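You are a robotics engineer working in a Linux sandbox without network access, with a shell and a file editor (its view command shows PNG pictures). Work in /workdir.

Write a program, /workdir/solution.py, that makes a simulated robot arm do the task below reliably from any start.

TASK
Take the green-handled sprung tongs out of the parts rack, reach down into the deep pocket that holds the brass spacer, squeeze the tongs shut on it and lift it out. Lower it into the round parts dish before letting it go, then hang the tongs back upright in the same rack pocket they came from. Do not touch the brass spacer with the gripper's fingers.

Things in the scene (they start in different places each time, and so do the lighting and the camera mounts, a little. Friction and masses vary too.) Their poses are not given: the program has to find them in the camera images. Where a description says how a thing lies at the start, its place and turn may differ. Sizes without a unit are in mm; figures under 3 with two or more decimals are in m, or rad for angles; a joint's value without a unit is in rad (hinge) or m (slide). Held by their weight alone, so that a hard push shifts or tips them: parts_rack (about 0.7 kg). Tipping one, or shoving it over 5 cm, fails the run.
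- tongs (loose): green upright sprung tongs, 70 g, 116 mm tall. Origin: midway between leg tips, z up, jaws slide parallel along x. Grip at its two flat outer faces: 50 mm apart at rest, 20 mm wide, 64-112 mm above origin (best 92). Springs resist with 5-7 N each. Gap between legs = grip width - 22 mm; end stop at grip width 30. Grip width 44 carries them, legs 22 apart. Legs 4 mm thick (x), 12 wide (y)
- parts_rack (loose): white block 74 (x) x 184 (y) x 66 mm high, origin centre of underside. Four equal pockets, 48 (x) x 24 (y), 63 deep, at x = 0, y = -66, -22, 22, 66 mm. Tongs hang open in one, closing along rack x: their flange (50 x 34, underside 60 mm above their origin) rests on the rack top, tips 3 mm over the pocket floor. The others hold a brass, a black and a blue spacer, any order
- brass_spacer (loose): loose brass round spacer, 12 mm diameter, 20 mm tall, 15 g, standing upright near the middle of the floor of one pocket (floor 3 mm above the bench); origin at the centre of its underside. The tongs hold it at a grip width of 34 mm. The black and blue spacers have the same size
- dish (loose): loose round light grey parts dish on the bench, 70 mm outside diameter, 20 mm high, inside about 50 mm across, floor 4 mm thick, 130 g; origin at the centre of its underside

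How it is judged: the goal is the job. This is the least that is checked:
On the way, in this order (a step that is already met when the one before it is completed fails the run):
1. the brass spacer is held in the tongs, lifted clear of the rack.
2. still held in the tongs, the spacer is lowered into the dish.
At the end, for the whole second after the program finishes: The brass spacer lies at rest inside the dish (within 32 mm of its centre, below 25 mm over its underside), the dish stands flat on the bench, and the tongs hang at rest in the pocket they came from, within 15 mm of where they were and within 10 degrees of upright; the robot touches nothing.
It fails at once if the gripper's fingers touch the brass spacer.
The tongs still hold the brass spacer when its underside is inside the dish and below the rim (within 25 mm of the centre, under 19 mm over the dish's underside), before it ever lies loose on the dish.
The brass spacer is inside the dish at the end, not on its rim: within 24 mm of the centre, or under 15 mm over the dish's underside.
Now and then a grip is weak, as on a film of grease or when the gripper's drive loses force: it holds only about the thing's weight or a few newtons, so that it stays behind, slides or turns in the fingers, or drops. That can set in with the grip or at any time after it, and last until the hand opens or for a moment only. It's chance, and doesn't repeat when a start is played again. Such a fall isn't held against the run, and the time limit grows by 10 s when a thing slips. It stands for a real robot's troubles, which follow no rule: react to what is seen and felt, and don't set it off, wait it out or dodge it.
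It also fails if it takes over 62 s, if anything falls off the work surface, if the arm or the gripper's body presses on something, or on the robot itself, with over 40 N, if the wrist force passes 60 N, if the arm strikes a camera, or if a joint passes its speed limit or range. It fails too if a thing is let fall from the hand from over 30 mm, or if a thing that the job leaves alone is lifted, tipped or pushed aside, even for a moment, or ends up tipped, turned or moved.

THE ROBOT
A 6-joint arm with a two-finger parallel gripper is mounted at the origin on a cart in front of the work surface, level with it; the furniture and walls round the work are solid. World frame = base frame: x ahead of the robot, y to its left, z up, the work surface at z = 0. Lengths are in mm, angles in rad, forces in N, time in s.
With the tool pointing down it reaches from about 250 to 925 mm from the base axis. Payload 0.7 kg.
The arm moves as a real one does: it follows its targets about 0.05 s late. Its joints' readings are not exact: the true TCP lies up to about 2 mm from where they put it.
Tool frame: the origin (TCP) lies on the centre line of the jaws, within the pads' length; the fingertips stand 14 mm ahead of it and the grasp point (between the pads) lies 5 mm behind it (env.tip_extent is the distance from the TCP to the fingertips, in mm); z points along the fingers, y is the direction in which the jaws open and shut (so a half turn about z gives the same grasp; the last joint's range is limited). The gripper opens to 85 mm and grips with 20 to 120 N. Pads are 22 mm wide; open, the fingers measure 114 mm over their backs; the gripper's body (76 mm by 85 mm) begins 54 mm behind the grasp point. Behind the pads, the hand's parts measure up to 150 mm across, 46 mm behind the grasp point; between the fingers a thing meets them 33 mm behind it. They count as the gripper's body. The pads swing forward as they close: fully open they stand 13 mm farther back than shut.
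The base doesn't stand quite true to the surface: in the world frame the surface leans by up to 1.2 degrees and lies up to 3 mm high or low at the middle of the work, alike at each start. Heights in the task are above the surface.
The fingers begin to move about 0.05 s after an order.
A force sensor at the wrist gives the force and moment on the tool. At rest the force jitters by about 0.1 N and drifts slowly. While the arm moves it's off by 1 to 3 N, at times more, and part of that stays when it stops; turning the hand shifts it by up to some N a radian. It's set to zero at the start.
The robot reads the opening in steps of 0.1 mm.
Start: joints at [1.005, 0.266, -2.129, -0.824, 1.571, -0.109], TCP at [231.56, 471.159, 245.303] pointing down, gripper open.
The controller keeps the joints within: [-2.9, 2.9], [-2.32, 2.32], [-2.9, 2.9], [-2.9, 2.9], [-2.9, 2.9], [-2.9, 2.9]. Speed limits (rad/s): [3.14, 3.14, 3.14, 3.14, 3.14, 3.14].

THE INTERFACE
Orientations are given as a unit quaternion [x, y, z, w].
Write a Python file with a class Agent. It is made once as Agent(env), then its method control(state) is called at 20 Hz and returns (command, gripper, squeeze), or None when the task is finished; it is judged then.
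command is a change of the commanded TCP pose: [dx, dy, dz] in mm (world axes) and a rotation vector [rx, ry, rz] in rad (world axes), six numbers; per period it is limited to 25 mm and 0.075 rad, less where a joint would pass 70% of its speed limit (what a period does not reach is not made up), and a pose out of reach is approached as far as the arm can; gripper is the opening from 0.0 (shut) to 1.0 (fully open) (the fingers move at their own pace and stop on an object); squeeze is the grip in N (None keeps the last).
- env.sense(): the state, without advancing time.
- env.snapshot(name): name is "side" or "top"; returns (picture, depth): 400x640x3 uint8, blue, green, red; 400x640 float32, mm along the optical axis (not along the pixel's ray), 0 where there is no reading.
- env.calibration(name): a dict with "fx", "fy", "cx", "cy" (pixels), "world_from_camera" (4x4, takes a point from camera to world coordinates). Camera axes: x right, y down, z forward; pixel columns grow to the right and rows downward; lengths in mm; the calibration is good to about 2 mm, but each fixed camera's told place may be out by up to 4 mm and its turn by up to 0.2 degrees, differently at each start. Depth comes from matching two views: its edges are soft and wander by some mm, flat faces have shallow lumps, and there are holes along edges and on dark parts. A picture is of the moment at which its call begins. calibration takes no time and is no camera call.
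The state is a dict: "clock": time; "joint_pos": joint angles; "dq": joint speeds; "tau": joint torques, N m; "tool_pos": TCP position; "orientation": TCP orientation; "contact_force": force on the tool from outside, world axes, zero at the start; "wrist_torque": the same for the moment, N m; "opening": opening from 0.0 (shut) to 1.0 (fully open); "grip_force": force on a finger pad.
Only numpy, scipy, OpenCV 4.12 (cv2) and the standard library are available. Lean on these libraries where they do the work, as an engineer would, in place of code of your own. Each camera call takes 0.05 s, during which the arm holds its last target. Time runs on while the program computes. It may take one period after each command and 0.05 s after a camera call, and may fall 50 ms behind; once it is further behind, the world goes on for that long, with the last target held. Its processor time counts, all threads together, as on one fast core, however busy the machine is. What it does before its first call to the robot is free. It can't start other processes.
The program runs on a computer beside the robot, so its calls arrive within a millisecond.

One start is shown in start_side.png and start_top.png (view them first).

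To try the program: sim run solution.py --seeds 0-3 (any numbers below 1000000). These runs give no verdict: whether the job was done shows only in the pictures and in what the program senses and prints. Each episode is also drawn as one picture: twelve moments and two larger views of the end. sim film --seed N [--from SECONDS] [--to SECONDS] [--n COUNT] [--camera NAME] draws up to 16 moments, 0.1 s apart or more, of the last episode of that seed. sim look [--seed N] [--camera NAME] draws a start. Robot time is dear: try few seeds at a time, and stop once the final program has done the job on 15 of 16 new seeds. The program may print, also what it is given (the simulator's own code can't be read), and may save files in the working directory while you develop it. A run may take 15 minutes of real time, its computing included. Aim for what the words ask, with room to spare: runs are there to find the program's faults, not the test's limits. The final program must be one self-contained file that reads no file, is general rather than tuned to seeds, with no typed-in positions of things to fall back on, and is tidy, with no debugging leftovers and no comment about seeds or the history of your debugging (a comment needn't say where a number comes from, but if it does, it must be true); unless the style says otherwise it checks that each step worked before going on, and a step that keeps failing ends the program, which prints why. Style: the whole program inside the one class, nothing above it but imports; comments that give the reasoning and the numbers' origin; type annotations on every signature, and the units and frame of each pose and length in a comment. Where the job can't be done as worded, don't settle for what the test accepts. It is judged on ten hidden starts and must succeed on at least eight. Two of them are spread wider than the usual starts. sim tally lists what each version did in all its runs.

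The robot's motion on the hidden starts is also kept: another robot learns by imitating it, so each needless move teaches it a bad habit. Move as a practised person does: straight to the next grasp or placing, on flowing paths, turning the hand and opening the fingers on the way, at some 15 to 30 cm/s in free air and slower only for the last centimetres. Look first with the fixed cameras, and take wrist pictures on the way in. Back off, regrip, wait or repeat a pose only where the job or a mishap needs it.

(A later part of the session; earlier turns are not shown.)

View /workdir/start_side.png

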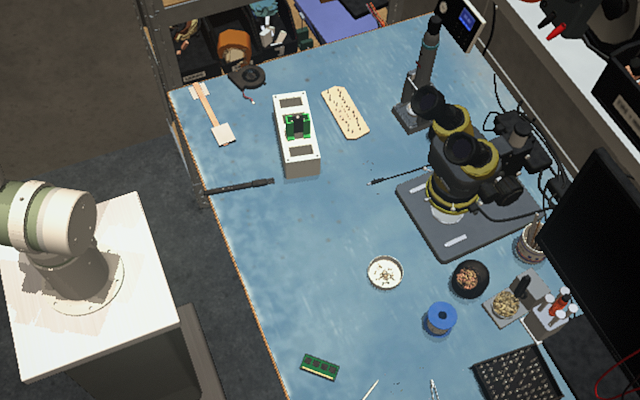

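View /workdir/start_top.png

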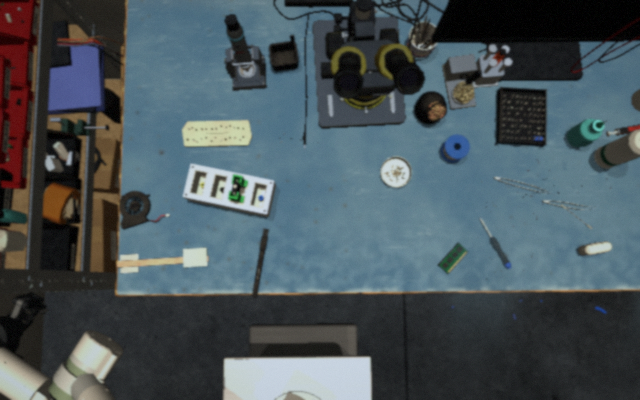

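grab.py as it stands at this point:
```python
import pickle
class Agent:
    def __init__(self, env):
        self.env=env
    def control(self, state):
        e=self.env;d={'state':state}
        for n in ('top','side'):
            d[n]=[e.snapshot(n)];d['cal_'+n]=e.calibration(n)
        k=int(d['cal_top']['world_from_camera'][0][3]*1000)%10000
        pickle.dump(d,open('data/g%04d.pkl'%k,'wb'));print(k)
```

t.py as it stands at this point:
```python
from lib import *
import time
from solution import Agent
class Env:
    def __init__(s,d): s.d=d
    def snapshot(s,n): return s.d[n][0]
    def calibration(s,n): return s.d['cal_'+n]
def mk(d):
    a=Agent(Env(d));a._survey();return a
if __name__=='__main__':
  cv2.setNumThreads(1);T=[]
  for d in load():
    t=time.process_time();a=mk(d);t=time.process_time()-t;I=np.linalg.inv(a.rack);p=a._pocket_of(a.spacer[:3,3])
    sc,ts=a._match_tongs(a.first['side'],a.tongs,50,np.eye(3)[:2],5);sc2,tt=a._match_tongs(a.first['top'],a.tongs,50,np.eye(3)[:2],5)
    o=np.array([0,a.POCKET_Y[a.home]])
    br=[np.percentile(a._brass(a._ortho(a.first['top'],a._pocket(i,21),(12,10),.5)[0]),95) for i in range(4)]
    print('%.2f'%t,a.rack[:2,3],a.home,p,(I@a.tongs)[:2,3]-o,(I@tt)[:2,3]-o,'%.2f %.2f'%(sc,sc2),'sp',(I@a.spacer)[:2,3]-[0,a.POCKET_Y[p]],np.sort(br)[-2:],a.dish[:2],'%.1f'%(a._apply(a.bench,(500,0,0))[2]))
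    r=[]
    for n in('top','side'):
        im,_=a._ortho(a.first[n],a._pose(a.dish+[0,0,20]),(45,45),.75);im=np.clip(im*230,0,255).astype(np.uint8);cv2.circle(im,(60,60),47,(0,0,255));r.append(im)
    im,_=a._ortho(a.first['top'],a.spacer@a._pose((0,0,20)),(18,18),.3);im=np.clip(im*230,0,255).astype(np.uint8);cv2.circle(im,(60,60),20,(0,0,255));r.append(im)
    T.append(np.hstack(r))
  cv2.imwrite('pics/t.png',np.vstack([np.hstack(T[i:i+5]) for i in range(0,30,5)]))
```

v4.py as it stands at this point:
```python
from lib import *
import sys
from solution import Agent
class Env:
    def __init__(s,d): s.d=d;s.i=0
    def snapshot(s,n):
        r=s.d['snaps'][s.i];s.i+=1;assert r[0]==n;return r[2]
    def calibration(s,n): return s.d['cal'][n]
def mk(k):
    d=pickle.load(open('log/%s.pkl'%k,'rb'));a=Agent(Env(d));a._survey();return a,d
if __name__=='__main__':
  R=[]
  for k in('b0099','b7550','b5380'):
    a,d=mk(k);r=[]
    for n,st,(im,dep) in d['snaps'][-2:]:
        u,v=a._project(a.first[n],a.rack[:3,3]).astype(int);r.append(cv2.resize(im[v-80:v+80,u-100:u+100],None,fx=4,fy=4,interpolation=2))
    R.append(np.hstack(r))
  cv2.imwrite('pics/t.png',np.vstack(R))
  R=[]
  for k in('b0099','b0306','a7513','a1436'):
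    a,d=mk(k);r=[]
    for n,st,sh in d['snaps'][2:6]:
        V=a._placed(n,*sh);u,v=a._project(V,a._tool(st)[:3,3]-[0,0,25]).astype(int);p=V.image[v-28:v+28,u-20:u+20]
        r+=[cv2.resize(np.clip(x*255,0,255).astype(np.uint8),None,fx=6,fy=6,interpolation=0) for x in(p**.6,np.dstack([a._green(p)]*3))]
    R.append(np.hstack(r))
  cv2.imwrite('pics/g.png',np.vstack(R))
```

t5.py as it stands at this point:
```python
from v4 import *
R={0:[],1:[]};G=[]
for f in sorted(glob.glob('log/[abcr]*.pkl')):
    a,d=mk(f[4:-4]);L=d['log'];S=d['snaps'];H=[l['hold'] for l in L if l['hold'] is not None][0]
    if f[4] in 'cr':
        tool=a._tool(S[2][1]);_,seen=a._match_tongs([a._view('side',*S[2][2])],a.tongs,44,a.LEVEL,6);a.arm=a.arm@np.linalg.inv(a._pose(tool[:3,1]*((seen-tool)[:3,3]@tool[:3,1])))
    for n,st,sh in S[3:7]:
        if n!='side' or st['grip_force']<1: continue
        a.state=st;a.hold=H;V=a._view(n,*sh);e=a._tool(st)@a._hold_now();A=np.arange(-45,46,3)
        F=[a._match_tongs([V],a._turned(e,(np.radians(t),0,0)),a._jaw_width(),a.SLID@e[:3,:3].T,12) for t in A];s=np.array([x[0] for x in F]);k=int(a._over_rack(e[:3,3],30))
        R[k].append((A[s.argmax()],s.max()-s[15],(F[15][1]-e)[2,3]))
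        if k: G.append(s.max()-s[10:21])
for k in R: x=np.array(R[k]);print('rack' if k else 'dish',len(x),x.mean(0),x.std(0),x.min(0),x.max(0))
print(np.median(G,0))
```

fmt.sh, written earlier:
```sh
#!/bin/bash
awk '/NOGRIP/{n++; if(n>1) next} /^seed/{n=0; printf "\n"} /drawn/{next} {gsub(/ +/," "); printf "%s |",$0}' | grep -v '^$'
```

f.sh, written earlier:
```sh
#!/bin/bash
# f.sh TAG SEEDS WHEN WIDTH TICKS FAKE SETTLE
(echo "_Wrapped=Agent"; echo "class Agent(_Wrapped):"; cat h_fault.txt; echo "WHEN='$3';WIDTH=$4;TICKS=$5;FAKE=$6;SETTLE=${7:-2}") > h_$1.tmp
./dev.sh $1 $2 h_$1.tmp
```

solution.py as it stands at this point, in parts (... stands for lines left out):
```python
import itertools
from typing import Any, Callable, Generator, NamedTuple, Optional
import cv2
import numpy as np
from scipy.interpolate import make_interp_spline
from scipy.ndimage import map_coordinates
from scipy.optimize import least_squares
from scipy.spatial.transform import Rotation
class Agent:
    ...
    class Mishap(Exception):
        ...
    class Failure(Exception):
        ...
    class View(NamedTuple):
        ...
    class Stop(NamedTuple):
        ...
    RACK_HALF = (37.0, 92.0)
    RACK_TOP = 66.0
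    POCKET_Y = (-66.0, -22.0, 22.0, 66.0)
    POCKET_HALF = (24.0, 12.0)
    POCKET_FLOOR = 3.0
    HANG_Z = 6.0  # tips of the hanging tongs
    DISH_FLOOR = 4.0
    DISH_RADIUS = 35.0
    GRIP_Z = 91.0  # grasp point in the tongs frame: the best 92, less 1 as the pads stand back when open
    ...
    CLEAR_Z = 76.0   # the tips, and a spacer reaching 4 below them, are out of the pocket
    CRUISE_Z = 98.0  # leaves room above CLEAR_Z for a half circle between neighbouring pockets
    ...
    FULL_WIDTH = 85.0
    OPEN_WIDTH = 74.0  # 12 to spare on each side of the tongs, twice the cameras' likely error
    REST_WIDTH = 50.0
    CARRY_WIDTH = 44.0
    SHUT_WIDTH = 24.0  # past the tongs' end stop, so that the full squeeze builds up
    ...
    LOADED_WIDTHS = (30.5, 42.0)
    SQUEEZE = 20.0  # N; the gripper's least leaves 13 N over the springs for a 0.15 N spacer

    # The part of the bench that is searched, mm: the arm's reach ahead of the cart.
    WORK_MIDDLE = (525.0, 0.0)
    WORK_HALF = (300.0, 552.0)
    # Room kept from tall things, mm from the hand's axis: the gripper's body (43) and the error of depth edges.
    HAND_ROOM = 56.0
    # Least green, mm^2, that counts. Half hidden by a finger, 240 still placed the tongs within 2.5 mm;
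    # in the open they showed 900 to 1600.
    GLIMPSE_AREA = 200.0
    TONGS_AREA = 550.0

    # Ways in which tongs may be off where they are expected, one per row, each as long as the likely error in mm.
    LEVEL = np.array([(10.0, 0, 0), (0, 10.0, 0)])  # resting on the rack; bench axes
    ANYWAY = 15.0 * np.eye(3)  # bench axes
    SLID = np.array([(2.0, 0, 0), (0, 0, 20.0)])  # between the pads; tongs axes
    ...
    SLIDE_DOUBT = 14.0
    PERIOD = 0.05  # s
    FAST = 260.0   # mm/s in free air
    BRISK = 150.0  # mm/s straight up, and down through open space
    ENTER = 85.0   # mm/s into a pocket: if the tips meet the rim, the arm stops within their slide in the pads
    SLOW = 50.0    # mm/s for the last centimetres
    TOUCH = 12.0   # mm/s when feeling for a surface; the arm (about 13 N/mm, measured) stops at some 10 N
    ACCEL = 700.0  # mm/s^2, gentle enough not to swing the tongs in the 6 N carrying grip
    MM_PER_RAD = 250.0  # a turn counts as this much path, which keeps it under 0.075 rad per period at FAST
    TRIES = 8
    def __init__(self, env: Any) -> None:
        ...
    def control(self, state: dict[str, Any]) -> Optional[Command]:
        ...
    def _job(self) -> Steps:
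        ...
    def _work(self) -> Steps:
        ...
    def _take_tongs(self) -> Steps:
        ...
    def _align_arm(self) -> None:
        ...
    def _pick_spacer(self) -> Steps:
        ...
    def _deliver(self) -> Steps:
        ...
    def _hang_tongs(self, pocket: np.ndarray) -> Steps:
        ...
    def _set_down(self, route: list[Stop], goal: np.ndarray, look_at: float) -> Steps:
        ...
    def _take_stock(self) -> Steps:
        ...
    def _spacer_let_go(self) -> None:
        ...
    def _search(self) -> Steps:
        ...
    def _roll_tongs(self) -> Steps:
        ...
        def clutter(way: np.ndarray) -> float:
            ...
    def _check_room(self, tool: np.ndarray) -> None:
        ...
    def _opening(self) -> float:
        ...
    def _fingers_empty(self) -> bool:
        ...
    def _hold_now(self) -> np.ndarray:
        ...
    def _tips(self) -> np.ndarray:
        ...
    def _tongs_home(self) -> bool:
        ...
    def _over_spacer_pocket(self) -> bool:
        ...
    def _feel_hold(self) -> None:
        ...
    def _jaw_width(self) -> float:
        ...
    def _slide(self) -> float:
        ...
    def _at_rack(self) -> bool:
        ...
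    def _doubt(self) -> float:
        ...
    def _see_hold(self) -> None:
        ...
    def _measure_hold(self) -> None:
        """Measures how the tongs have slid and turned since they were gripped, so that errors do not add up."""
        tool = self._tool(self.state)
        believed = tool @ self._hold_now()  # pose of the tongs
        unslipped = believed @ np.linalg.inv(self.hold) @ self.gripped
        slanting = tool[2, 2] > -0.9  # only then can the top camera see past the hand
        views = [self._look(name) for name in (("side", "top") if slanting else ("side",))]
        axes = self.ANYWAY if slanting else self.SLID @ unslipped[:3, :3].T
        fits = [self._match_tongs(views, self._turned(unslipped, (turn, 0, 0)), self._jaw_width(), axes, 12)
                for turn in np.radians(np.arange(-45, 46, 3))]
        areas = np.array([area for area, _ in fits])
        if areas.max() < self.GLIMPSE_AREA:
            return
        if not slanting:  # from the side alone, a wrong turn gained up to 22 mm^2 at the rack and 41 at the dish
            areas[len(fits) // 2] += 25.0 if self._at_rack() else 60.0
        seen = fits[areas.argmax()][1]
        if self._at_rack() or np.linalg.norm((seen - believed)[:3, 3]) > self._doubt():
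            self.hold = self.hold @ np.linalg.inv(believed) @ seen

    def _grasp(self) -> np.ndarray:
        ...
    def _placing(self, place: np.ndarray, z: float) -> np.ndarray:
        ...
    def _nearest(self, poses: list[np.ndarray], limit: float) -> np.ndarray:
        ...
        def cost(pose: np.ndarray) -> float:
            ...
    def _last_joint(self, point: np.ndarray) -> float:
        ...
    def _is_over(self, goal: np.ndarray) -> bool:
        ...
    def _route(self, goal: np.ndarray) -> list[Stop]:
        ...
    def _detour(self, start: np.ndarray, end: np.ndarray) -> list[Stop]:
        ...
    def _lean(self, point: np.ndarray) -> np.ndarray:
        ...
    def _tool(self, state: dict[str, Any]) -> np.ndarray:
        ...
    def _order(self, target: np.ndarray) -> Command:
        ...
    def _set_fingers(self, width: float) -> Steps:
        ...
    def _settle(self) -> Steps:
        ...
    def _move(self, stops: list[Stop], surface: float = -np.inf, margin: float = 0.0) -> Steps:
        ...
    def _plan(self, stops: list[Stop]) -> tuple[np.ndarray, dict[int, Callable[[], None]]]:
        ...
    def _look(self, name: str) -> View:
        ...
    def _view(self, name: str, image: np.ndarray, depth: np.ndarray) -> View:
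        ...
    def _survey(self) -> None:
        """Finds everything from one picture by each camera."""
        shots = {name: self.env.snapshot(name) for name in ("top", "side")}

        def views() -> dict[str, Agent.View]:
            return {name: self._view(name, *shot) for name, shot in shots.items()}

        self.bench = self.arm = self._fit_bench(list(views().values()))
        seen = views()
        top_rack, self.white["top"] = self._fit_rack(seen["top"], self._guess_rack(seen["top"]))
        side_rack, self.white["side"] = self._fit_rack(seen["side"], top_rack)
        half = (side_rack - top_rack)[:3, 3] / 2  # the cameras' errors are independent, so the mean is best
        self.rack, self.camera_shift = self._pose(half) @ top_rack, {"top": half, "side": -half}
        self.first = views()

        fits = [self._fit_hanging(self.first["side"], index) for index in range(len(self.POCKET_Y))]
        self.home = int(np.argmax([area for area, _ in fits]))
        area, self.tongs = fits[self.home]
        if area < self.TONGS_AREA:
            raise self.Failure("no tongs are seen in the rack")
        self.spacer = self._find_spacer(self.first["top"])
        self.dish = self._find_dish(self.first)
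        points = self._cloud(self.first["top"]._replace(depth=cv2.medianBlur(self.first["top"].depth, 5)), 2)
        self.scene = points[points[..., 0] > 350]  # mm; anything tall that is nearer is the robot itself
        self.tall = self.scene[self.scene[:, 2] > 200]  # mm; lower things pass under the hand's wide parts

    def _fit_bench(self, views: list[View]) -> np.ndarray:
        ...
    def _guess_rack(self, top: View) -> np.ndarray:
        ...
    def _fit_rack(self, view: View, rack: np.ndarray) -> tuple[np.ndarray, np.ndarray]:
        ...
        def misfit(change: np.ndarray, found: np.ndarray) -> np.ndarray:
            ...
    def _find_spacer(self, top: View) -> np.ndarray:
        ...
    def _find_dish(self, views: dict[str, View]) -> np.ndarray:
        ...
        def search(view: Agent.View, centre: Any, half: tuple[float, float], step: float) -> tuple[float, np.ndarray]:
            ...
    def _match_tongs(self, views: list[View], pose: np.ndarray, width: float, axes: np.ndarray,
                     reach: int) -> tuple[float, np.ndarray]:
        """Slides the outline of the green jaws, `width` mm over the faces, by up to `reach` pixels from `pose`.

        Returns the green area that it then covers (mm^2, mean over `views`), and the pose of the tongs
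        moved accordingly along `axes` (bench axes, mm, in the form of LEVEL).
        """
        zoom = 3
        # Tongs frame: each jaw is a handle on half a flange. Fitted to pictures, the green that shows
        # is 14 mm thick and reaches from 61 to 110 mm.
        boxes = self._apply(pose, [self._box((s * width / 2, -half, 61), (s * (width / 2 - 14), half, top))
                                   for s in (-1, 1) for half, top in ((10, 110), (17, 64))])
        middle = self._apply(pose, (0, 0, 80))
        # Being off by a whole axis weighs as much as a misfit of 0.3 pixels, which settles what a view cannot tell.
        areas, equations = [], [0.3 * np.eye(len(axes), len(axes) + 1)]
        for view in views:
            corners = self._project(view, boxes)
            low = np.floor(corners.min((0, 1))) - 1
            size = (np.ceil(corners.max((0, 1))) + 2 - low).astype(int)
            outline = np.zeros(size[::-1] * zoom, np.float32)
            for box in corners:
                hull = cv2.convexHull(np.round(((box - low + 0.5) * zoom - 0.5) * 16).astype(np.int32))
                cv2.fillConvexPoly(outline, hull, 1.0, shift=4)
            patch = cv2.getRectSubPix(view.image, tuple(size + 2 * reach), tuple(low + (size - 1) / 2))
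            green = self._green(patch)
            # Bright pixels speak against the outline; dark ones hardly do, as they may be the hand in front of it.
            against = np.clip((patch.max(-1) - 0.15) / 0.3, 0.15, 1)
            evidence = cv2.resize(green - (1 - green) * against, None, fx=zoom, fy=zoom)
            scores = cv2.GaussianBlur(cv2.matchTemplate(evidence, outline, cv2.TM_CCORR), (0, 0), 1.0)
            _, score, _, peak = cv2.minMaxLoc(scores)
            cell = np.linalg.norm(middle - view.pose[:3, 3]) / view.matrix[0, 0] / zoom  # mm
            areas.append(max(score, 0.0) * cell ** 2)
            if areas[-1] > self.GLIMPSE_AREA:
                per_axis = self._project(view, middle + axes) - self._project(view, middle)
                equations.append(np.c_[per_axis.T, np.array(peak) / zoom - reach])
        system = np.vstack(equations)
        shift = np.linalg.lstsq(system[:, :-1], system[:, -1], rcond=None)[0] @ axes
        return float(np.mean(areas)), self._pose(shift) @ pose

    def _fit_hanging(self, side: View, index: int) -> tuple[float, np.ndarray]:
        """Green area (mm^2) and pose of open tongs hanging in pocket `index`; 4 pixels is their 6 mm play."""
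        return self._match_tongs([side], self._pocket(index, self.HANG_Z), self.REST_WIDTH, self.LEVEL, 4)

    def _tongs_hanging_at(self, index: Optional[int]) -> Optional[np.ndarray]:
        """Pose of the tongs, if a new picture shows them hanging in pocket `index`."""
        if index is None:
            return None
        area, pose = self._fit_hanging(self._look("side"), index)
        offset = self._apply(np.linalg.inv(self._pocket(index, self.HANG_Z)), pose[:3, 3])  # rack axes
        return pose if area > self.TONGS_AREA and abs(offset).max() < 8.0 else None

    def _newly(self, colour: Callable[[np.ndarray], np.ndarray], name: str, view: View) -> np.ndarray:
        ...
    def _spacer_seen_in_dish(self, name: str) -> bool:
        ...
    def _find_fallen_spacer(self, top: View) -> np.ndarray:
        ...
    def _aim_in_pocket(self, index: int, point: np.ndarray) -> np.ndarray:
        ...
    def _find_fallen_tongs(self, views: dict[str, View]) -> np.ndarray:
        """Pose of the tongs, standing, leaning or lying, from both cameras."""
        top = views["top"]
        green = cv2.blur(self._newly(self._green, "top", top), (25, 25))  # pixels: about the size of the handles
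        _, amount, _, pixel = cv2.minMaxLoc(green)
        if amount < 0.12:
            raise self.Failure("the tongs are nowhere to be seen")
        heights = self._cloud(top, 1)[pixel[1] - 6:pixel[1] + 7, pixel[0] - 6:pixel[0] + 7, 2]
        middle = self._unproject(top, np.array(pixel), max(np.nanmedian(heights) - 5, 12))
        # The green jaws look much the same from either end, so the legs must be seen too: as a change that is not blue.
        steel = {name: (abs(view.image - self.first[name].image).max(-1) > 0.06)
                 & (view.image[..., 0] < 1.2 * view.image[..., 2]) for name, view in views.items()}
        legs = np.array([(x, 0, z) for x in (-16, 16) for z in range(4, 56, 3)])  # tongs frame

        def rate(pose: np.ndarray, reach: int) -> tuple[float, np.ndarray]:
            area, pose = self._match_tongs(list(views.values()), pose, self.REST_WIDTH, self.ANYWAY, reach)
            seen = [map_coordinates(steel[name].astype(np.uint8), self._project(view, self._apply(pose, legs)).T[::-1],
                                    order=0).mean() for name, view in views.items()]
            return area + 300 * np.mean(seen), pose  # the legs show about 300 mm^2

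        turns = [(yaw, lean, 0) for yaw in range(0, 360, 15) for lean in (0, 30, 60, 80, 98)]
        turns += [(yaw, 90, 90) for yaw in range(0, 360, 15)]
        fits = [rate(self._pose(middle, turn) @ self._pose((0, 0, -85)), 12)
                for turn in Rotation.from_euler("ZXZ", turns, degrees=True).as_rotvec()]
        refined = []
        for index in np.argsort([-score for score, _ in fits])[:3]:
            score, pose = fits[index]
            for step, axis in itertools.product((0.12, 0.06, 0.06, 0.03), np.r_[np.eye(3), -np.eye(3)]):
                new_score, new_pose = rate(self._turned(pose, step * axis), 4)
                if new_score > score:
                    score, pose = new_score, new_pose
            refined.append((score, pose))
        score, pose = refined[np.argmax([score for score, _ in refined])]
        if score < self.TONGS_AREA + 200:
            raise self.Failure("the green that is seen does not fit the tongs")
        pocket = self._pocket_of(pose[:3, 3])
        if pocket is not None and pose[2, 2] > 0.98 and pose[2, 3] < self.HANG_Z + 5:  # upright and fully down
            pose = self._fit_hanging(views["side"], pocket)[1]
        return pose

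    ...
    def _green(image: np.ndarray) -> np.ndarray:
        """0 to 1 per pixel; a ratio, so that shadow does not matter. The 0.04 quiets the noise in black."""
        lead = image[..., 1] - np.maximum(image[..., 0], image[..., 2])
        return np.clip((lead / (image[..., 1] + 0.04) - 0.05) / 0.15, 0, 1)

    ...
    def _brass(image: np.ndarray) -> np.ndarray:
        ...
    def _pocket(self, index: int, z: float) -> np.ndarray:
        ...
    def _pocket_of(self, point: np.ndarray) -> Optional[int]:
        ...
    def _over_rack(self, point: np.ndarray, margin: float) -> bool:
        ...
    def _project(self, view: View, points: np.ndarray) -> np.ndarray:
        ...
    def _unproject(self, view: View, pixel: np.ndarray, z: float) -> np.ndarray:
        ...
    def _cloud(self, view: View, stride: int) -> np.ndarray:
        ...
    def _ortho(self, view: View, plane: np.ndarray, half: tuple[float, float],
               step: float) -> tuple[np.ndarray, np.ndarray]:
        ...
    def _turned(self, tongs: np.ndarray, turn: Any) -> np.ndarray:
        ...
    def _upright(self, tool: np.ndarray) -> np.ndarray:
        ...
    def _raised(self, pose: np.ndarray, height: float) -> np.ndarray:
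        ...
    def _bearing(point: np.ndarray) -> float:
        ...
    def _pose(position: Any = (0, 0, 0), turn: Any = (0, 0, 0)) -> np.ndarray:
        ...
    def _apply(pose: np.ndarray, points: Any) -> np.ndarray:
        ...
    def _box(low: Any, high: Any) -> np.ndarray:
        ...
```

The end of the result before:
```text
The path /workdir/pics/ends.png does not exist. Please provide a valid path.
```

```bash
cd /workdir; sim tally | cut -c1-175; sim run grab.py --seeds 215 | head -5; f=$(ls -t data/*.pkl | head -1); python3 - $f <<'E'
from t import *
import sys
d=pickle.load(open(sys.argv[1],'rb'));a=Agent(Env(d))
try:a._survey()
except Exception as e:print(e)
print(a.rack[:3,3],np.arctan2(a.rack[1,0],a.rack[0,0]),a.white,a.camera_shift,[[round(a._fit_hanging(a.first[n],i)[0]) for i in range(4)] for n in a.first])
r=[]
for n in a.first:
    V=a.first[n];u,v=a._project(V,a.rack[:3,3]+[0,0,70]).astype(int);p=V.image[v-55:v+55,u-55:u+55]
    r+=[cv2.resize(x,None,fx=4,fy=4,interpolation=0) for x in(d[n][0][0][v-55:v+55,u-55:u+55],np.dstack([a._green(p)*255]*3).astype(np.uint8))]
cv2.imwrite('pics/t.png',np.hstack(r))
u,v=a._project(V,a._pocket(a.home,85)[:3,3]).astype(int);print(d['side'][0][0][v,u-12:u+12])
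E
```

View /workdir/pics/t.png

```text
versions 1-19: 66 runs
version 20, dev.py: 1 runs, on seeds 24; peak wrist force 11 N, highest fall 48 mm, largest shift of a thing to be left alone 300 mm
version 21, dev.py: 2 runs, on seeds 34-35; peak wrist force 18 N, highest fall 23 mm, largest shift of a thing to be left alone 4 mm
version 22, dev.py: 1 runs, on seeds 24; peak wrist force 11 N, highest fall 59 mm, largest shift of a thing to be left alone 12 mm
version 23, dev.py: 2 runs, on seeds 1-2; peak wrist force 14 N, highest fall 0 mm, largest shift of a thing to be left alone 76 mm
version 24, solution.py: 8 runs, on seeds 100-107; peak wrist force 13 N, highest fall 2 mm, largest shift of a thing to be left alone 65 mm
version 25, dev.py: 1 runs, on seeds 100; peak wrist force 10 N, highest fall 2 mm, largest shift of a thing to be left alone 67 mm
version 26, dev.py: 2 runs, on seeds 102-103; peak wrist force 12 N, highest fall 2 mm, largest shift of a thing to be left alone 389 mm
version 27, dev.py: 1 runs, on seeds 100; peak wrist force 10 N, highest fall 2 mm, largest shift of a thing to be left alone 1 mm
version 28, dev.py: 1 runs, on seeds 102; peak wrist force 10 N, highest fall 2 mm, largest shift of a thing to be left alone 2 mm
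version 29, dev.py: 1 runs, on seeds 103; peak wrist force 17 N, highest fall 2 mm, largest shift of a thing to be left alone 2 mm
version 30, dev.py: 1 runs, on seeds 36; peak wrist force 12 N, highest fall 2 mm, largest shift of a thing to be left alone 2 mm
version 31, solution.py as it stands: 16 runs, on seeds 200-215; peak wrist force 13 N, highest fall 2 mm, largest shift of a thing to be left alone 3 mm
seed 215: ran (1.4 s)
  peaks (forces smoothed over 0.04 s; joint_speed as a share of its limit): {'wrist_N': 0.02, 'joint_speed': 0.0}
  printed:
    4742
1 run
no tongs are seen in the rack
[536.72  45.24   0.  ] 0.1442215278916445 {'top': array([236. , 245. , 245.3], dtype=float32), 'side': array([225. , 237. , 237.3], dtype=float32)} {'top': array([2.17, 1.69, 0.  ]), 'side': array([-2.17, -1.69, -0.  ])} [[0, 0, 0, 958], [0, 0, 0, 0]]
[[226 236 237]
 [222 234 235]
 [223 234 235]
 [221 233 234]
 [221 233 234]
 [222 234 234]
 [222 234 234]
 [222 234 234]
 [224 234 236]
 [225 236 237]
 [227 238 239]
 [226 239 240]
 [215 233 235]
 [191 208 209]
 [165 179 179]
 [139 151 150]
 [126 137 137]
 [132 143 142]
 [126 138 136]
 [112 120 118]
 [104 112 109]
 [136 147 146]
 [187 205 206]
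 [222 238 239]]
```

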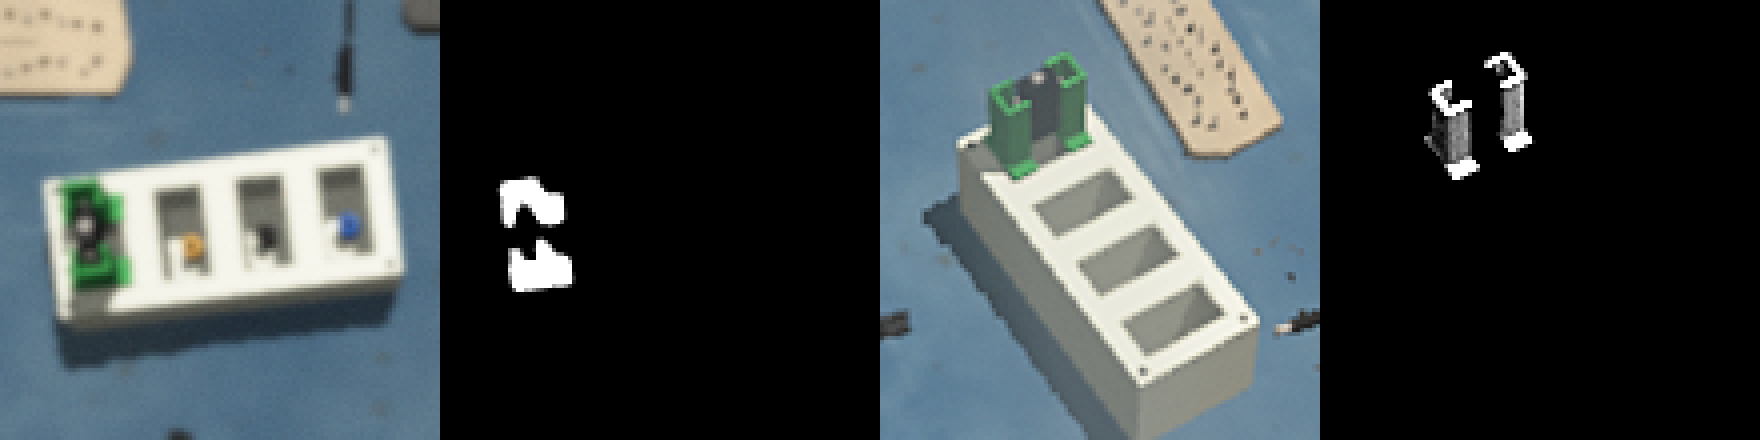

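```bash
cd /workdir; cat > t6.py <<'E'
from t import *
import v4
D=load()
for f in sorted(glob.glob('log/*.pkl')):
    if 'e1' in f: continue
    d=pickle.load(open(f,'rb'));D.append({'top':[d['snaps'][0][2]],'side':[d['snaps'][1][2]],'cal_top':d['cal']['top'],'cal_side':d['cal']['side']})
seen=set();U=[]
for d in D:
    k=round(d['cal_top']['world_from_camera'][0][3],3)
    if k not in seen: seen.add(k);U.append(d)
pickle.dump(U,open('all.pk','wb'));out=[]
for d in U:
    a=Agent(Env(d))
    try:a._survey()
    except Exception: pass
    F=[a._fit_hanging(a.first['top'],i) for i in range(4)];T=max(F,key=lambda x:x[0])[1];V=a.first['side']
    def col(P):
        uv=a._project(V,a._apply(T,P)).round().astype(int);return np.median(V.image[uv[:,1],uv[:,0]],0)
    g=col([(x,-10,z) for x in(-18,18) for z in range(72,100,3)]);k=col([(0,-6,z) for z in range(88,100,2)]);lead=g[1]-max(g[0],g[2])
    u,v=a._project(V,T[:3,3]).astype(int);P=V.image[max(v-100,0):v+100,u-130:u+130]
    L=P[...,1]-np.maximum(P[...,0],P[...,2]);L[a._green(P)>0]=0
    out.append((lead/(g[1]+.04),'%.2f lead %.3f g %s block %s dark local %.2f global %.2f top %.2f'%(lead/(g[1]+.04),lead,g,k,np.percentile(P.min(-1),1),np.percentile(V.image.min(-1),1),np.percentile(a.first['top'].image.min(-1),1))))
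print(len(out));[print(o[1]) for o in sorted(out)]
E
python3 t6.py
```

```text
41
0.13 lead 0.066 g [0.41 0.48 0.34] block [0.38 0.35 0.32] dark local 0.08 global 0.02 top 0.00
0.20 lead 0.109 g [0.4  0.51 0.37] block [0.36 0.36 0.35] dark local 0.21 global 0.02 top 0.01
0.23 lead 0.096 g [0.28 0.37 0.21] block [0.23 0.22 0.19] dark local 0.14 global 0.01 top 0.00
0.26 lead 0.108 g [0.27 0.38 0.23] block [0.22 0.21 0.2 ] dark local 0.11 global 0.03 top 0.02
0.27 lead 0.088 g [0.2  0.29 0.16] block [0.17 0.16 0.14] dark local 0.08 global 0.01 top 0.00
0.27 lead 0.134 g [0.33 0.46 0.27] block [0.26 0.25 0.23] dark local 0.18 global 0.01 top 0.00
0.27 lead 0.098 g [0.22 0.32 0.17] block [0.18 0.16 0.14] dark local 0.14 global 0.01 top 0.00
0.28 lead 0.098 g [0.22 0.31 0.17] block [0.18 0.16 0.14] dark local 0.04 global 0.01 top 0.00
0.29 lead 0.104 g [0.21 0.31 0.17] block [0.17 0.16 0.15] dark local 0.08 global 0.01 top 0.00
0.29 lead 0.096 g [0.19 0.28 0.14] block [0.14 0.12 0.11] dark local 0.04 global 0.01 top 0.00
0.30 lead 0.118 g [0.23 0.35 0.19] block [0.19 0.17 0.15] dark local 0.10 global 0.01 top 0.02
0.31 lead 0.114 g [0.21 0.32 0.16] block [0.15 0.14 0.13] dark local 0.08 global 0.02 top 0.02
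0.33 lead 0.132 g [0.23 0.37 0.2 ] block [0.18 0.18 0.17] dark local 0.08 global 0.03 top 0.00
0.35 lead 0.174 g [0.29 0.46 0.22] block [0.2  0.18 0.16] dark local 0.09 global 0.00 top 0.00
0.37 lead 0.121 g [0.17 0.29 0.12] block [0.11 0.1  0.09] dark local 0.02 global 0.01 top 0.00
0.42 lead 0.111 g [0.11 0.22 0.08] block [0.05 0.04 0.04] dark local 0.02 global 0.00 top 0.01
0.44 lead 0.132 g [0.13 0.26 0.09] block [0.05 0.04 0.04] dark local 0.08 global 0.00 top 0.01
0.44 lead 0.128 g [0.12 0.25 0.08] block [0.03 0.03 0.03] dark local 0.00 global 0.00 top 0.00
0.44 lead 0.156 g [0.16 0.31 0.11] block [0.06 0.05 0.05] dark local 0.04 global 0.01 top 0.03
0.44 lead 0.128 g [0.12 0.25 0.09] block [0.04 0.03 0.04] dark local 0.00 global 0.00 top 0.02
0.45 lead 0.151 g [0.15 0.3  0.1 ] block [0.05 0.05 0.05] dark local 0.06 global 0.00 top 0.00
0.45 lead 0.162 g [0.16 0.32 0.11] block [0.05 0.05 0.05] dark local 0.02 global 0.01 top 0.00
0.45 lead 0.127 g [0.11 0.24 0.08] block [0.04 0.04 0.03] dark local 0.07 global 0.00 top 0.00
0.45 lead 0.338 g [0.37 0.71 0.26] block [0.11 0.1  0.11] dark local 0.04 global 0.03 top 0.02
0.45 lead 0.137 g [0.13 0.26 0.09] block [0.05 0.04 0.04] dark local 0.03 global 0.00 top 0.00
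0.45 lead 0.215 g [0.22 0.43 0.15] block [0.08 0.07 0.07] dark local 0.02 global 0.00 top 0.00
0.46 lead 0.147 g [0.13 0.28 0.09] block [0.05 0.05 0.05] dark local 0.01 global 0.00 top 0.00
0.46 lead 0.163 g [0.15 0.31 0.11] block [0.06 0.05 0.06] dark local 0.02 global 0.01 top 0.01
0.46 lead 0.143 g [0.13 0.27 0.09] block [0.06 0.05 0.05] dark local 0.02 global 0.00 top 0.00
0.47 lead 0.151 g [0.13 0.29 0.1 ] block [0.06 0.05 0.06] dark local 0.02 global 0.01 top 0.00
0.47 lead 0.156 g [0.14 0.29 0.1 ] block [0.06 0.06 0.06] dark local 0.01 global 0.00 top 0.00
0.47 lead 0.179 g [0.16 0.34 0.11] block [0.05 0.04 0.05] dark local 0.02 global 0.00 top 0.02
0.48 lead 0.181 g [0.16 0.34 0.12] block [0.06 0.06 0.06] dark local 0.04 global 0.00 top 0.00
0.48 lead 0.181 g [0.16 0.34 0.12] block [0.05 0.05 0.05] dark local 0.05 global 0.01 top 0.00
0.48 lead 0.133 g [0.1  0.24 0.08] block [0.04 0.04 0.04] dark local 0.04 global 0.00 top 0.00
0.48 lead 0.152 g [0.12 0.28 0.09] block [0.04 0.04 0.04] dark local 0.00 global 0.00 top 0.00
0.49 lead 0.158 g [0.13 0.28 0.09] block [0.04 0.04 0.05] dark local 0.01 global 0.00 top 0.00
0.49 lead 0.228 g [0.2  0.42 0.15] block [0.07 0.06 0.07] dark local 0.06 global 0.01 top 0.01
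0.50 lead 0.141 g [0.1  0.24 0.07] block [0.03 0.02 0.02] dark local 0.01 global 0.00 top 0.00
0.50 lead 0.220 g [0.18 0.4  0.14] block [0.05 0.03 0.06] dark local 0.04 global 0.01 top 0.01
0.50 lead 0.160 g [0.12 0.28 0.09] block [0.04 0.03 0.04] dark local 0.02 global 0.00 top 0.00
```

```bash
cd /workdir; python3 - <<'E'
s=open('solution.py').read()
def rep(a,b,n=1):
    global s
    assert s.count(a)==n,a
    s=s.replace(a,b)
rep("            green = self._green(patch)\n","""            # Glare can veil a part of the picture by up to 0.35, as the tongs' black middle shows; it is taken off.
            patch = np.maximum(patch - min(float(np.percentile(patch.min(-1), 1)), 0.4), 0)
            green = self._green(patch)
""")
rep("(patch.max(-1) - 0.15) / 0.3","(patch.max(-1) - 0.12) / 0.3")
rep("lead / (image[..., 1] + 0.04) - 0.05","lead / np.maximum(image[..., 1], 0.25) - 0.05")
rep("The 0.04 quiets the noise in black.","The floor of 0.25 quiets noise in black.")
rep("def _fit_hanging(self, side: View,","def _fit_hanging(self, views: list[View],")
rep("self._match_tongs([side], self._pocket","self._match_tongs(views, self._pocket")
rep('self._fit_hanging(self.first["side"], index)','self._fit_hanging(list(self.first.values()), index)')
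rep('self._fit_hanging(self._look("side"), index)','self._fit_hanging([self._look("side")], index)')
rep('self._fit_hanging(views["side"], pocket)','self._fit_hanging(list(views.values()), pocket)')
open('solution.py','w').write(s)
E
awk 'length>120{print FNR": "length}' solution.py
cat > t7.py <<'E'
from t import *
R=[]
for d in pickle.load(open('all.pk','rb')):
    a=mk(d);r=[]
    for n in('side','top'):
        F=[a._fit_hanging([a.first[n]],i) for i in range(4)];r+=[F[a.home][0],max(F[i][0] for i in range(4) if i!=a.home),*(np.linalg.inv(a.tongs)@F[a.home][1])[:2,3]]
    R.append(r)
R=np.array(R);print(R.min(0),R.max(0),R.mean(0),sep='\n')
import v4
A=[]
for f in sorted(glob.glob('log/[cdefijkmsuv]*.pkl')):
    a,d=v4.mk(f[4:-4]);A.append(a._fit_hanging([a._view('side',*d['snaps'][-2][2])],a.home)[0])
print('end areas',np.round(A))
for f in sorted(glob.glob('log/[ghk]*.pkl')):
    a,d=v4.mk(f[4:-4]);S=d['snaps'];i=[k for k in range(2,len(S)) if S[k][0]=='top'][0]
    T=a._find_fallen_tongs({S[k][0]:a._view(S[k][0],*S[k][2]) for k in(i,i+1)});print(T[:3,2],a._apply(T,(0,0,91)))
E
python3 t7.py; python3 t5.py
```

```text
[1170.82    0.     -0.31   -0.7   794.29    0.     -0.58   -1.04]
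[1639.94    0.      0.63    1.27 1137.46    0.      0.28    0.47]
[1373.63    0.      0.06    0.36  964.39    0.     -0.04   -0.25]
dish 23 [ 3.91 12.89  1.11] [ 5.83 15.1   4.32] [-3.    0.   -7.21] [15.   39.95  9.18]
rack 58 [ 1.4   3.8  -0.73] [2.1  5.09 0.87] [-3.    0.   -2.96] [ 6.   18.97  1.17]
[99.22 80.01 56.66 31.45 12.56  0.81  1.25 14.98 36.97 67.26 92.23]
Traceback (most recent call last):
  File "/workdir/t7.py", line 12, in <module>
    a,d=v4.mk(f[4:-4]);A.append(a._fit_hanging([a._view('side',*d['snaps'][-2][2])],a.home)[0])
        ~~~~~^^^^^^^^^
  File "/workdir/v4.py", line 10, in mk
    d=pickle.load(open('log/%s.pkl'%k,'rb'));a=Agent(Env(d));a._survey();return a,d
                                                             ~~~~~~~~~^^
  File "/workdir/solution.py", line 662, in _survey
    shots = {name: self.env.snapshot(name) for name in ("top", "side")}
                   ~~~~~~~~~~~~~~~~~^^^^^^
  File "/workdir/v4.py", line 7, in snapshot
    r=s.d['snaps'][s.i];s.i+=1;assert r[0]==n;return r[2]
                                      ^^^^^^^
AssertionError
```

```bash
cd /workdir; rm log/e1_*; sed -i 's/they showed 900 to 1600/they showed 790 to 1640/; s/up to 22 mm^2 at the rack and 41 at/up to 19 mm^2 at the rack and 40 at/' solution.py; python3 t7.py | tail -n +4; sim run solution.py --seeds 215 | sed 's/peaks (.*limit)://' | ./fmt.sh;  ./f.sh w 215 's.loaded and z>9' 51 9 1 | ./fmt.sh; ./f.sh x 26 's.loaded and not onrack and dd<120' 60 5 0 | ./fmt.sh
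```

```text
end areas [1653. 1410. 1274. 1302. 1352. 1420. 1452. 1318. 1299. 1475. 1279. 1551. 1320. 1461.]
[-0.92 -0.34 -0.2 ] [ 473.37 -194.     18.48]
[-0.88 -0.47 -0.11] [ 410.14 -268.18   15.65]
[0.64 0.77 0.03] [619.15 -77.51  24.69]
[-0.86 -0.5  -0.08] [ 406.57 -267.95   16.48]
seed 215: ran (14.17 s, 0.17 s of it while the program computed) | {'wrist_N': 11.26, 'joint_speed': 0.26} | printed: | Done: the spacer is in the dish and the tongs hang in their pocket. |
1 run |
seed 215: ran (17.36 s, 0.16 s of it while the program computed) | {'wrist_N': 11.28, 'joint_speed': 0.26} | INJECT 5.86 [532. 66. 11.] | At 6.5 s: the tongs slid 38 mm in the fingers. | Done: the spacer is in the dish and the tongs hang in their pocket. | log w4742 |
1 run |
seed 26: ran (44.91 s, 0.91 s of it while the program computed) | {'wrist_N': 12.5, 'joint_speed': 0.39} | INJECT 7.14 [ 464. -121. 98.] | At 7.4 s: the tongs lost the spacer. | At 7.8 s: the tongs slipped out of the fingers. | Done: the spacer is in the dish and the tongs hang in their pocket. | log x5750 |
1 run |
```

```bash
cd /workdir; sim run solution.py --seeds 300-307 | tee o1.txt | sed 's/peaks (.*limit)://' | ./fmt.sh; sim run solution.py --seeds 308-315 | tee o2.txt | sed 's/peaks (.*limit)://' | ./fmt.sh; python3 - <<'E'
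import re,cv2,numpy as np
F=re.findall(r'picture: (\S+)',open('o1.txt').read()+open('o2.txt').read());T=[]
for f in F:
    I=cv2.imread(f);T.append(cv2.resize(I[675+70:675+370,600+190:600+470],None,fx=1.7,fy=1.7,interpolation=2))
print(len(T));T+=[T[0]*0]*(16-len(T))
cv2.imwrite('pics/ends.png',np.vstack([np.hstack(T[i:i+4]) for i in range(0,16,4)]))
E
sim tally | tail -3
```

View /workdir/pics/ends.png

```text
seed 300: ran (15.67 s, 0.22 s of it while the program computed) | {'wrist_N': 12.79, 'joint_speed': 0.23} | printed: | Done: the spacer is in the dish and the tongs hang in their pocket. |
seed 301: ran (14.58 s, 0.18 s of it while the program computed) | {'wrist_N': 13.69, 'joint_speed': 0.32} | printed: | Done: the spacer is in the dish and the tongs hang in their pocket. |
seed 302: ran (14.42 s, 0.23 s of it while the program computed) | {'wrist_N': 11.35, 'joint_speed': 0.3} | printed: | Done: the spacer is in the dish and the tongs hang in their pocket. |
seed 303: ran (14.52 s, 0.22 s of it while the program computed) | {'wrist_N': 12.15, 'joint_speed': 0.27} | printed: | Done: the spacer is in the dish and the tongs hang in their pocket. |
seed 304: ran (15.36 s, 0.21 s of it while the program computed) | {'wrist_N': 11.51, 'joint_speed': 0.25} | printed: | Done: the spacer is in the dish and the tongs hang in their pocket. |
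seed 305: ran (13.91 s, 0.16 s of it while the program computed) | {'wrist_N': 11.54, 'joint_speed': 0.23} | printed: | Done: the spacer is in the dish and the tongs hang in their pocket. |
seed 306: ran (15.54 s, 0.14 s of it while the program computed) | {'wrist_N': 12.75, 'joint_speed': 0.24} | printed: | Done: the spacer is in the dish and the tongs hang in their pocket. |
seed 307: ran (15.1 s, 0.15 s of it while the program computed) | {'wrist_N': 12.46, 'joint_speed': 0.23} | printed: | Done: the spacer is in the dish and the tongs hang in their pocket. |
8 run |
seed 308: ran (14.7 s, 0.2 s of it while the program computed) | {'wrist_N': 11.44, 'joint_speed': 0.23} | printed: | Done: the spacer is in the dish and the tongs hang in their pocket. |
seed 309: ran (14.02 s, 0.22 s of it while the program computed) | {'wrist_N': 11.4, 'joint_speed': 0.28} | printed: | Done: the spacer is in the dish and the tongs hang in their pocket. |
seed 310: ran (15.36 s, 0.21 s of it while the program computed) | {'wrist_N': 12.73, 'joint_speed': 0.25} | printed: | Done: the spacer is in the dish and the tongs hang in their pocket. |
seed 311: ran (15.81 s, 0.21 s of it while the program computed) | {'wrist_N': 13.19, 'joint_speed': 0.24} | printed: | Done: the spacer is in the dish and the tongs hang in their pocket. |
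seed 312: ran (14.55 s, 0.2 s of it while the program computed) | {'wrist_N': 9.59, 'joint_speed': 0.2} | printed: | Done: the spacer is in the dish and the tongs hang in their pocket. |
seed 313: ran (15.01 s, 0.16 s of it while the program computed) | {'wrist_N': 12.37, 'joint_speed': 0.25} | printed: | Done: the spacer is in the dish and the tongs hang in their pocket. |
seed 314: ran (15.51 s, 0.21 s of it while the program computed) | {'wrist_N': 11.42, 'joint_speed': 0.22} | printed: | Done: the spacer is in the dish and the tongs hang in their pocket. |
seed 315: ran (14.66 s, 0.21 s of it while the program computed) | {'wrist_N': 9.91, 'joint_speed': 0.27} | printed: | Done: the spacer is in the dish and the tongs hang in their pocket. |
8 run |
16
version 32, solution.py as it stands: 17 runs, on seeds 215,300-315; peak wrist force 14 N, highest fall 2 mm, largest shift of a thing to be left alone 4 mm
version 33, dev.py: 1 runs, on seeds 215; peak wrist force 11 N, highest fall 2 mm, largest shift of a thing to be left alone 2 mm
version 34, dev.py: 1 runs, on seeds 26; peak wrist force 12 N, highest fall 74 mm, largest shift of a thing to be left alone 1 mm
```

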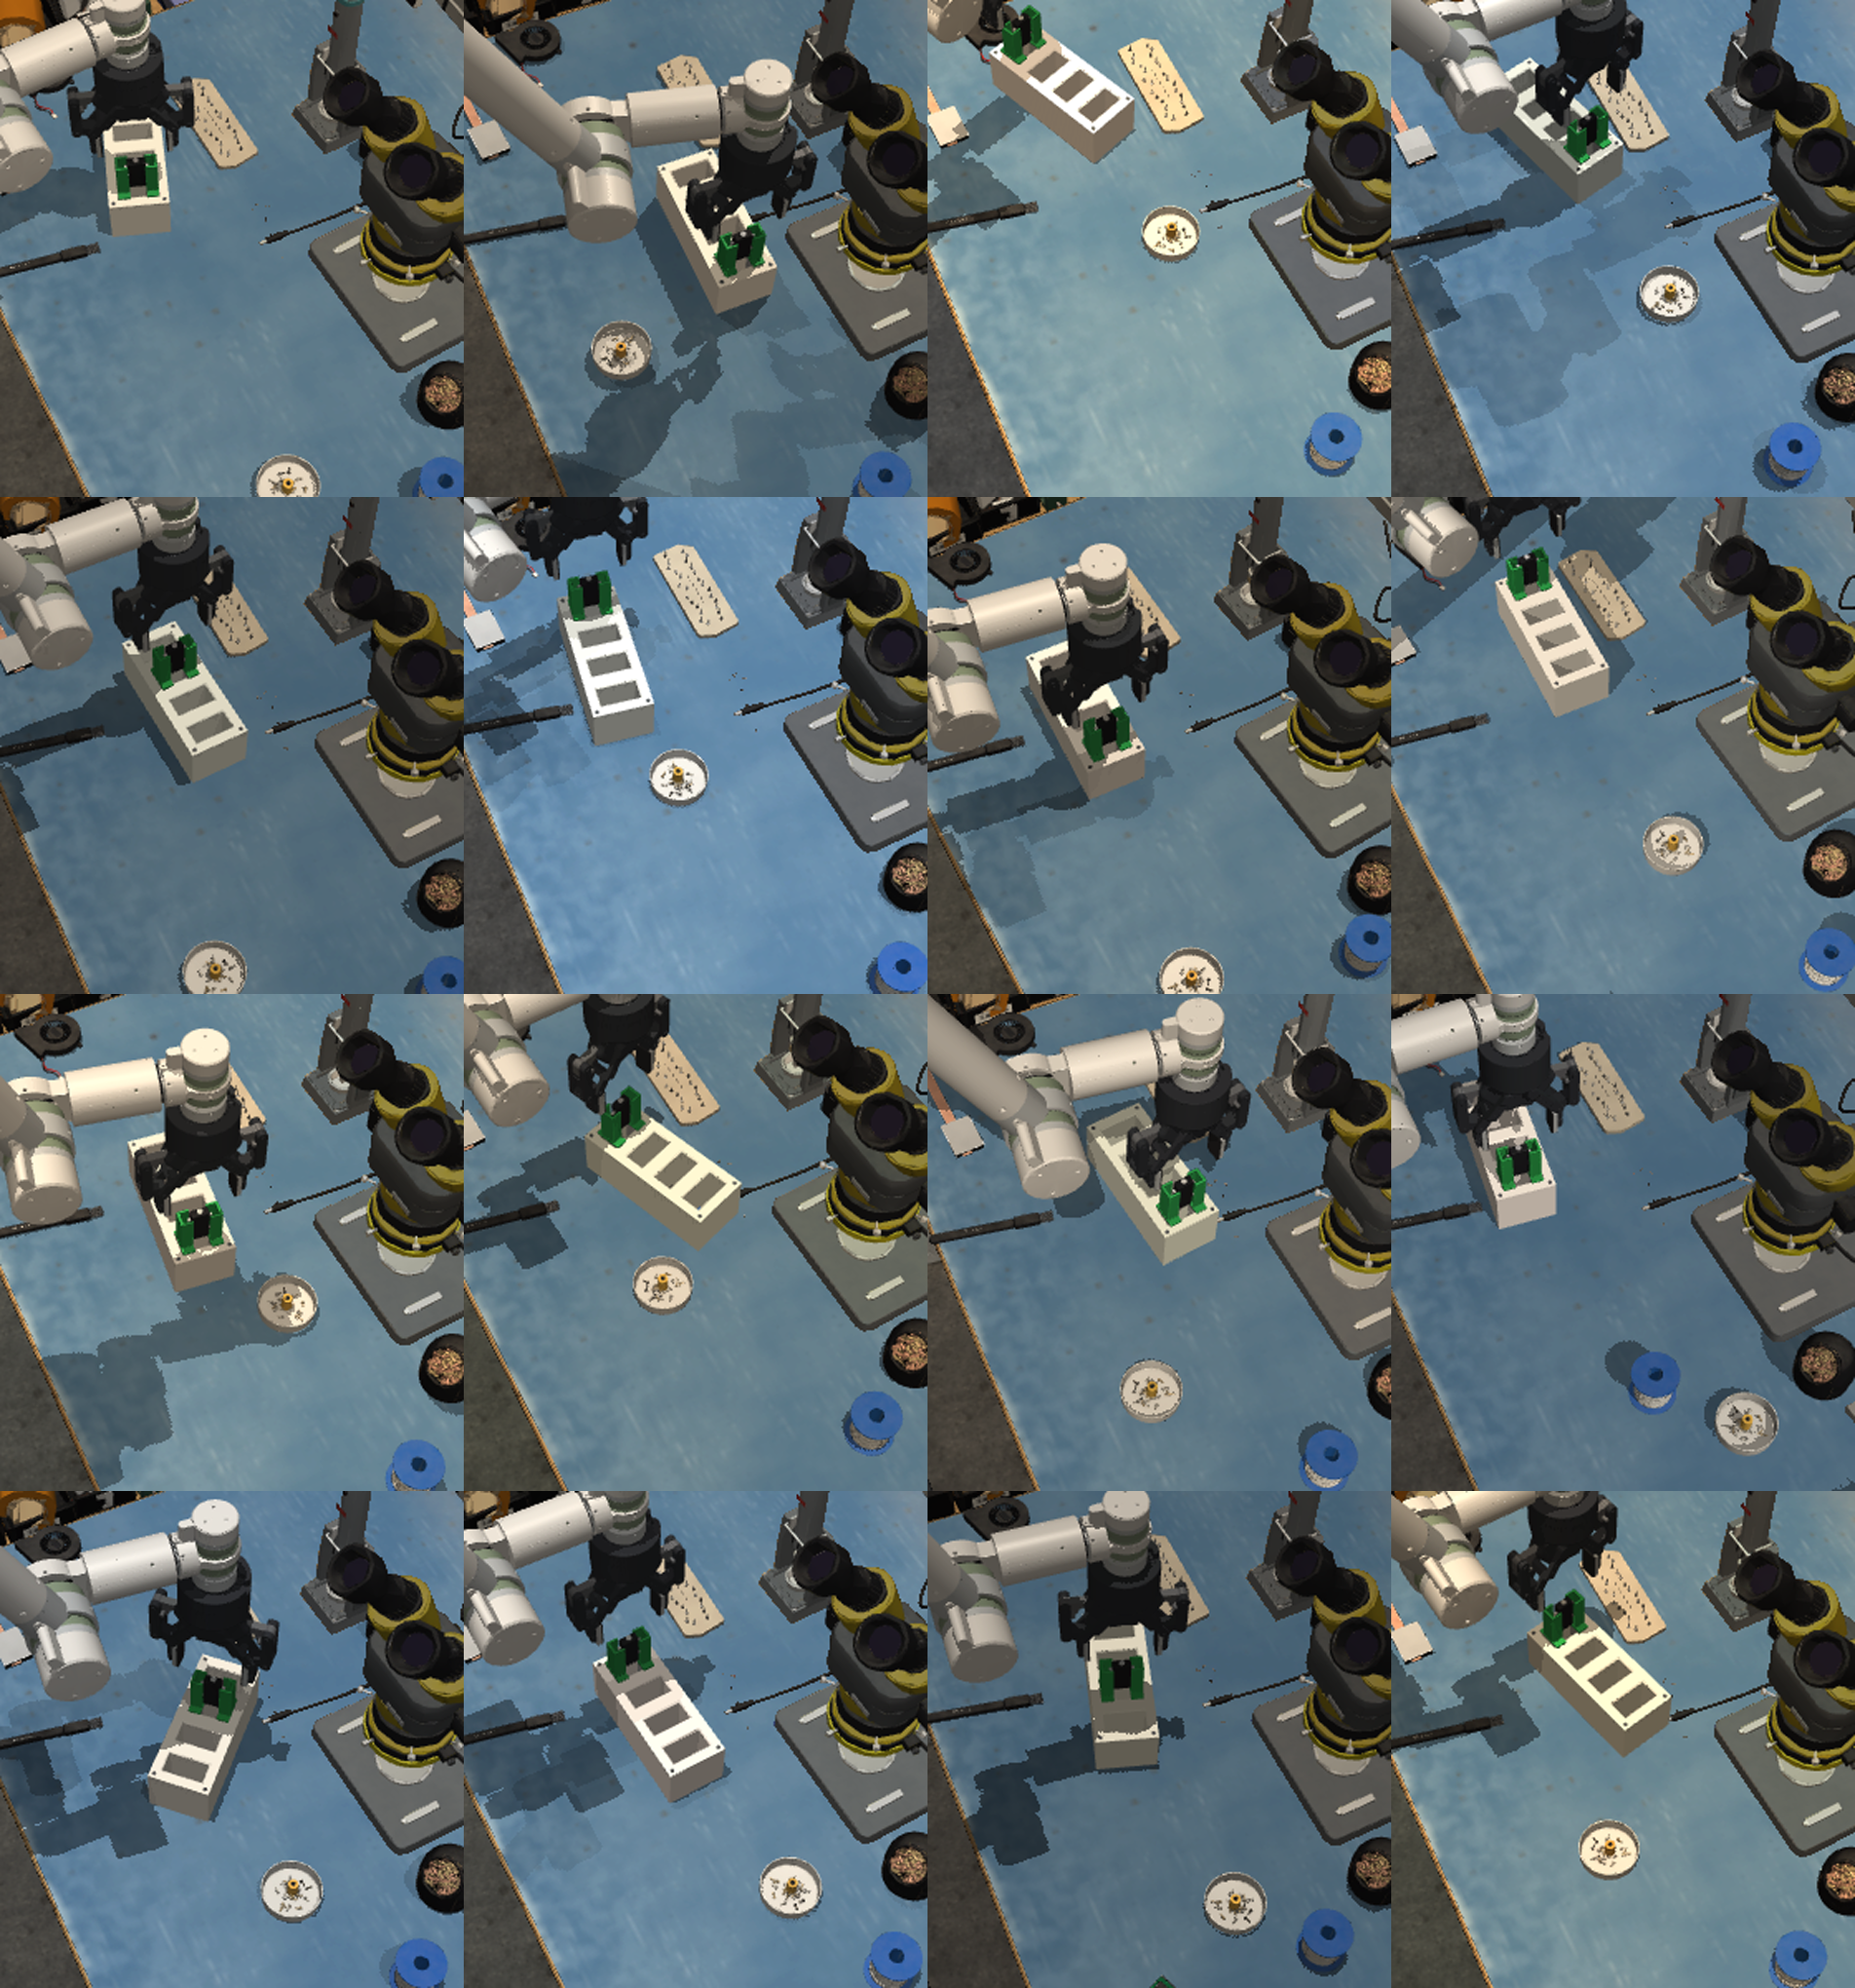

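```bash
cd /workdir; python3 - <<'E'
import ast
s=open('solution.py').read();t=ast.parse(s)
print([type(n).__name__ for n in t.body])
F=[n for n in ast.walk(t) if isinstance(n,ast.FunctionDef)]
print('unannotated',[f.name for f in F if f.returns is None or any(a.annotation is None for a in f.args.args if a.arg!='self')],'lambdas',s.count('lambda'))
print('unused',[f.name for f in F if s.count(f.name)<2])
E
grep -n -i -e seed -e 'print(' -e 'open(' -e debug solution.py; mkdir -p dev; mv *.txt *.tmp *.sh all.pk data log dev.py e1.py g1.py grab.py lib.py old1.py p?.py t*.py v*.py dev/ 2>/dev/null; rm -rf __pycache__; ls
```

```text
['Import', 'ImportFrom', 'Import', 'Import', 'ImportFrom', 'ImportFrom', 'ImportFrom', 'ImportFrom', 'ClassDef']
unannotated [] lambdas 0
unused ['__init__', 'control']
136:            print(f"Giving up: {why}.")
147:                print("Done: the spacer is in the dish and the tongs hang in their pocket.")
150:                print(f"At {self.state['clock']:.1f} s: {why}.")
dev
pics
solution.py
start_side.png
start_top.png
```

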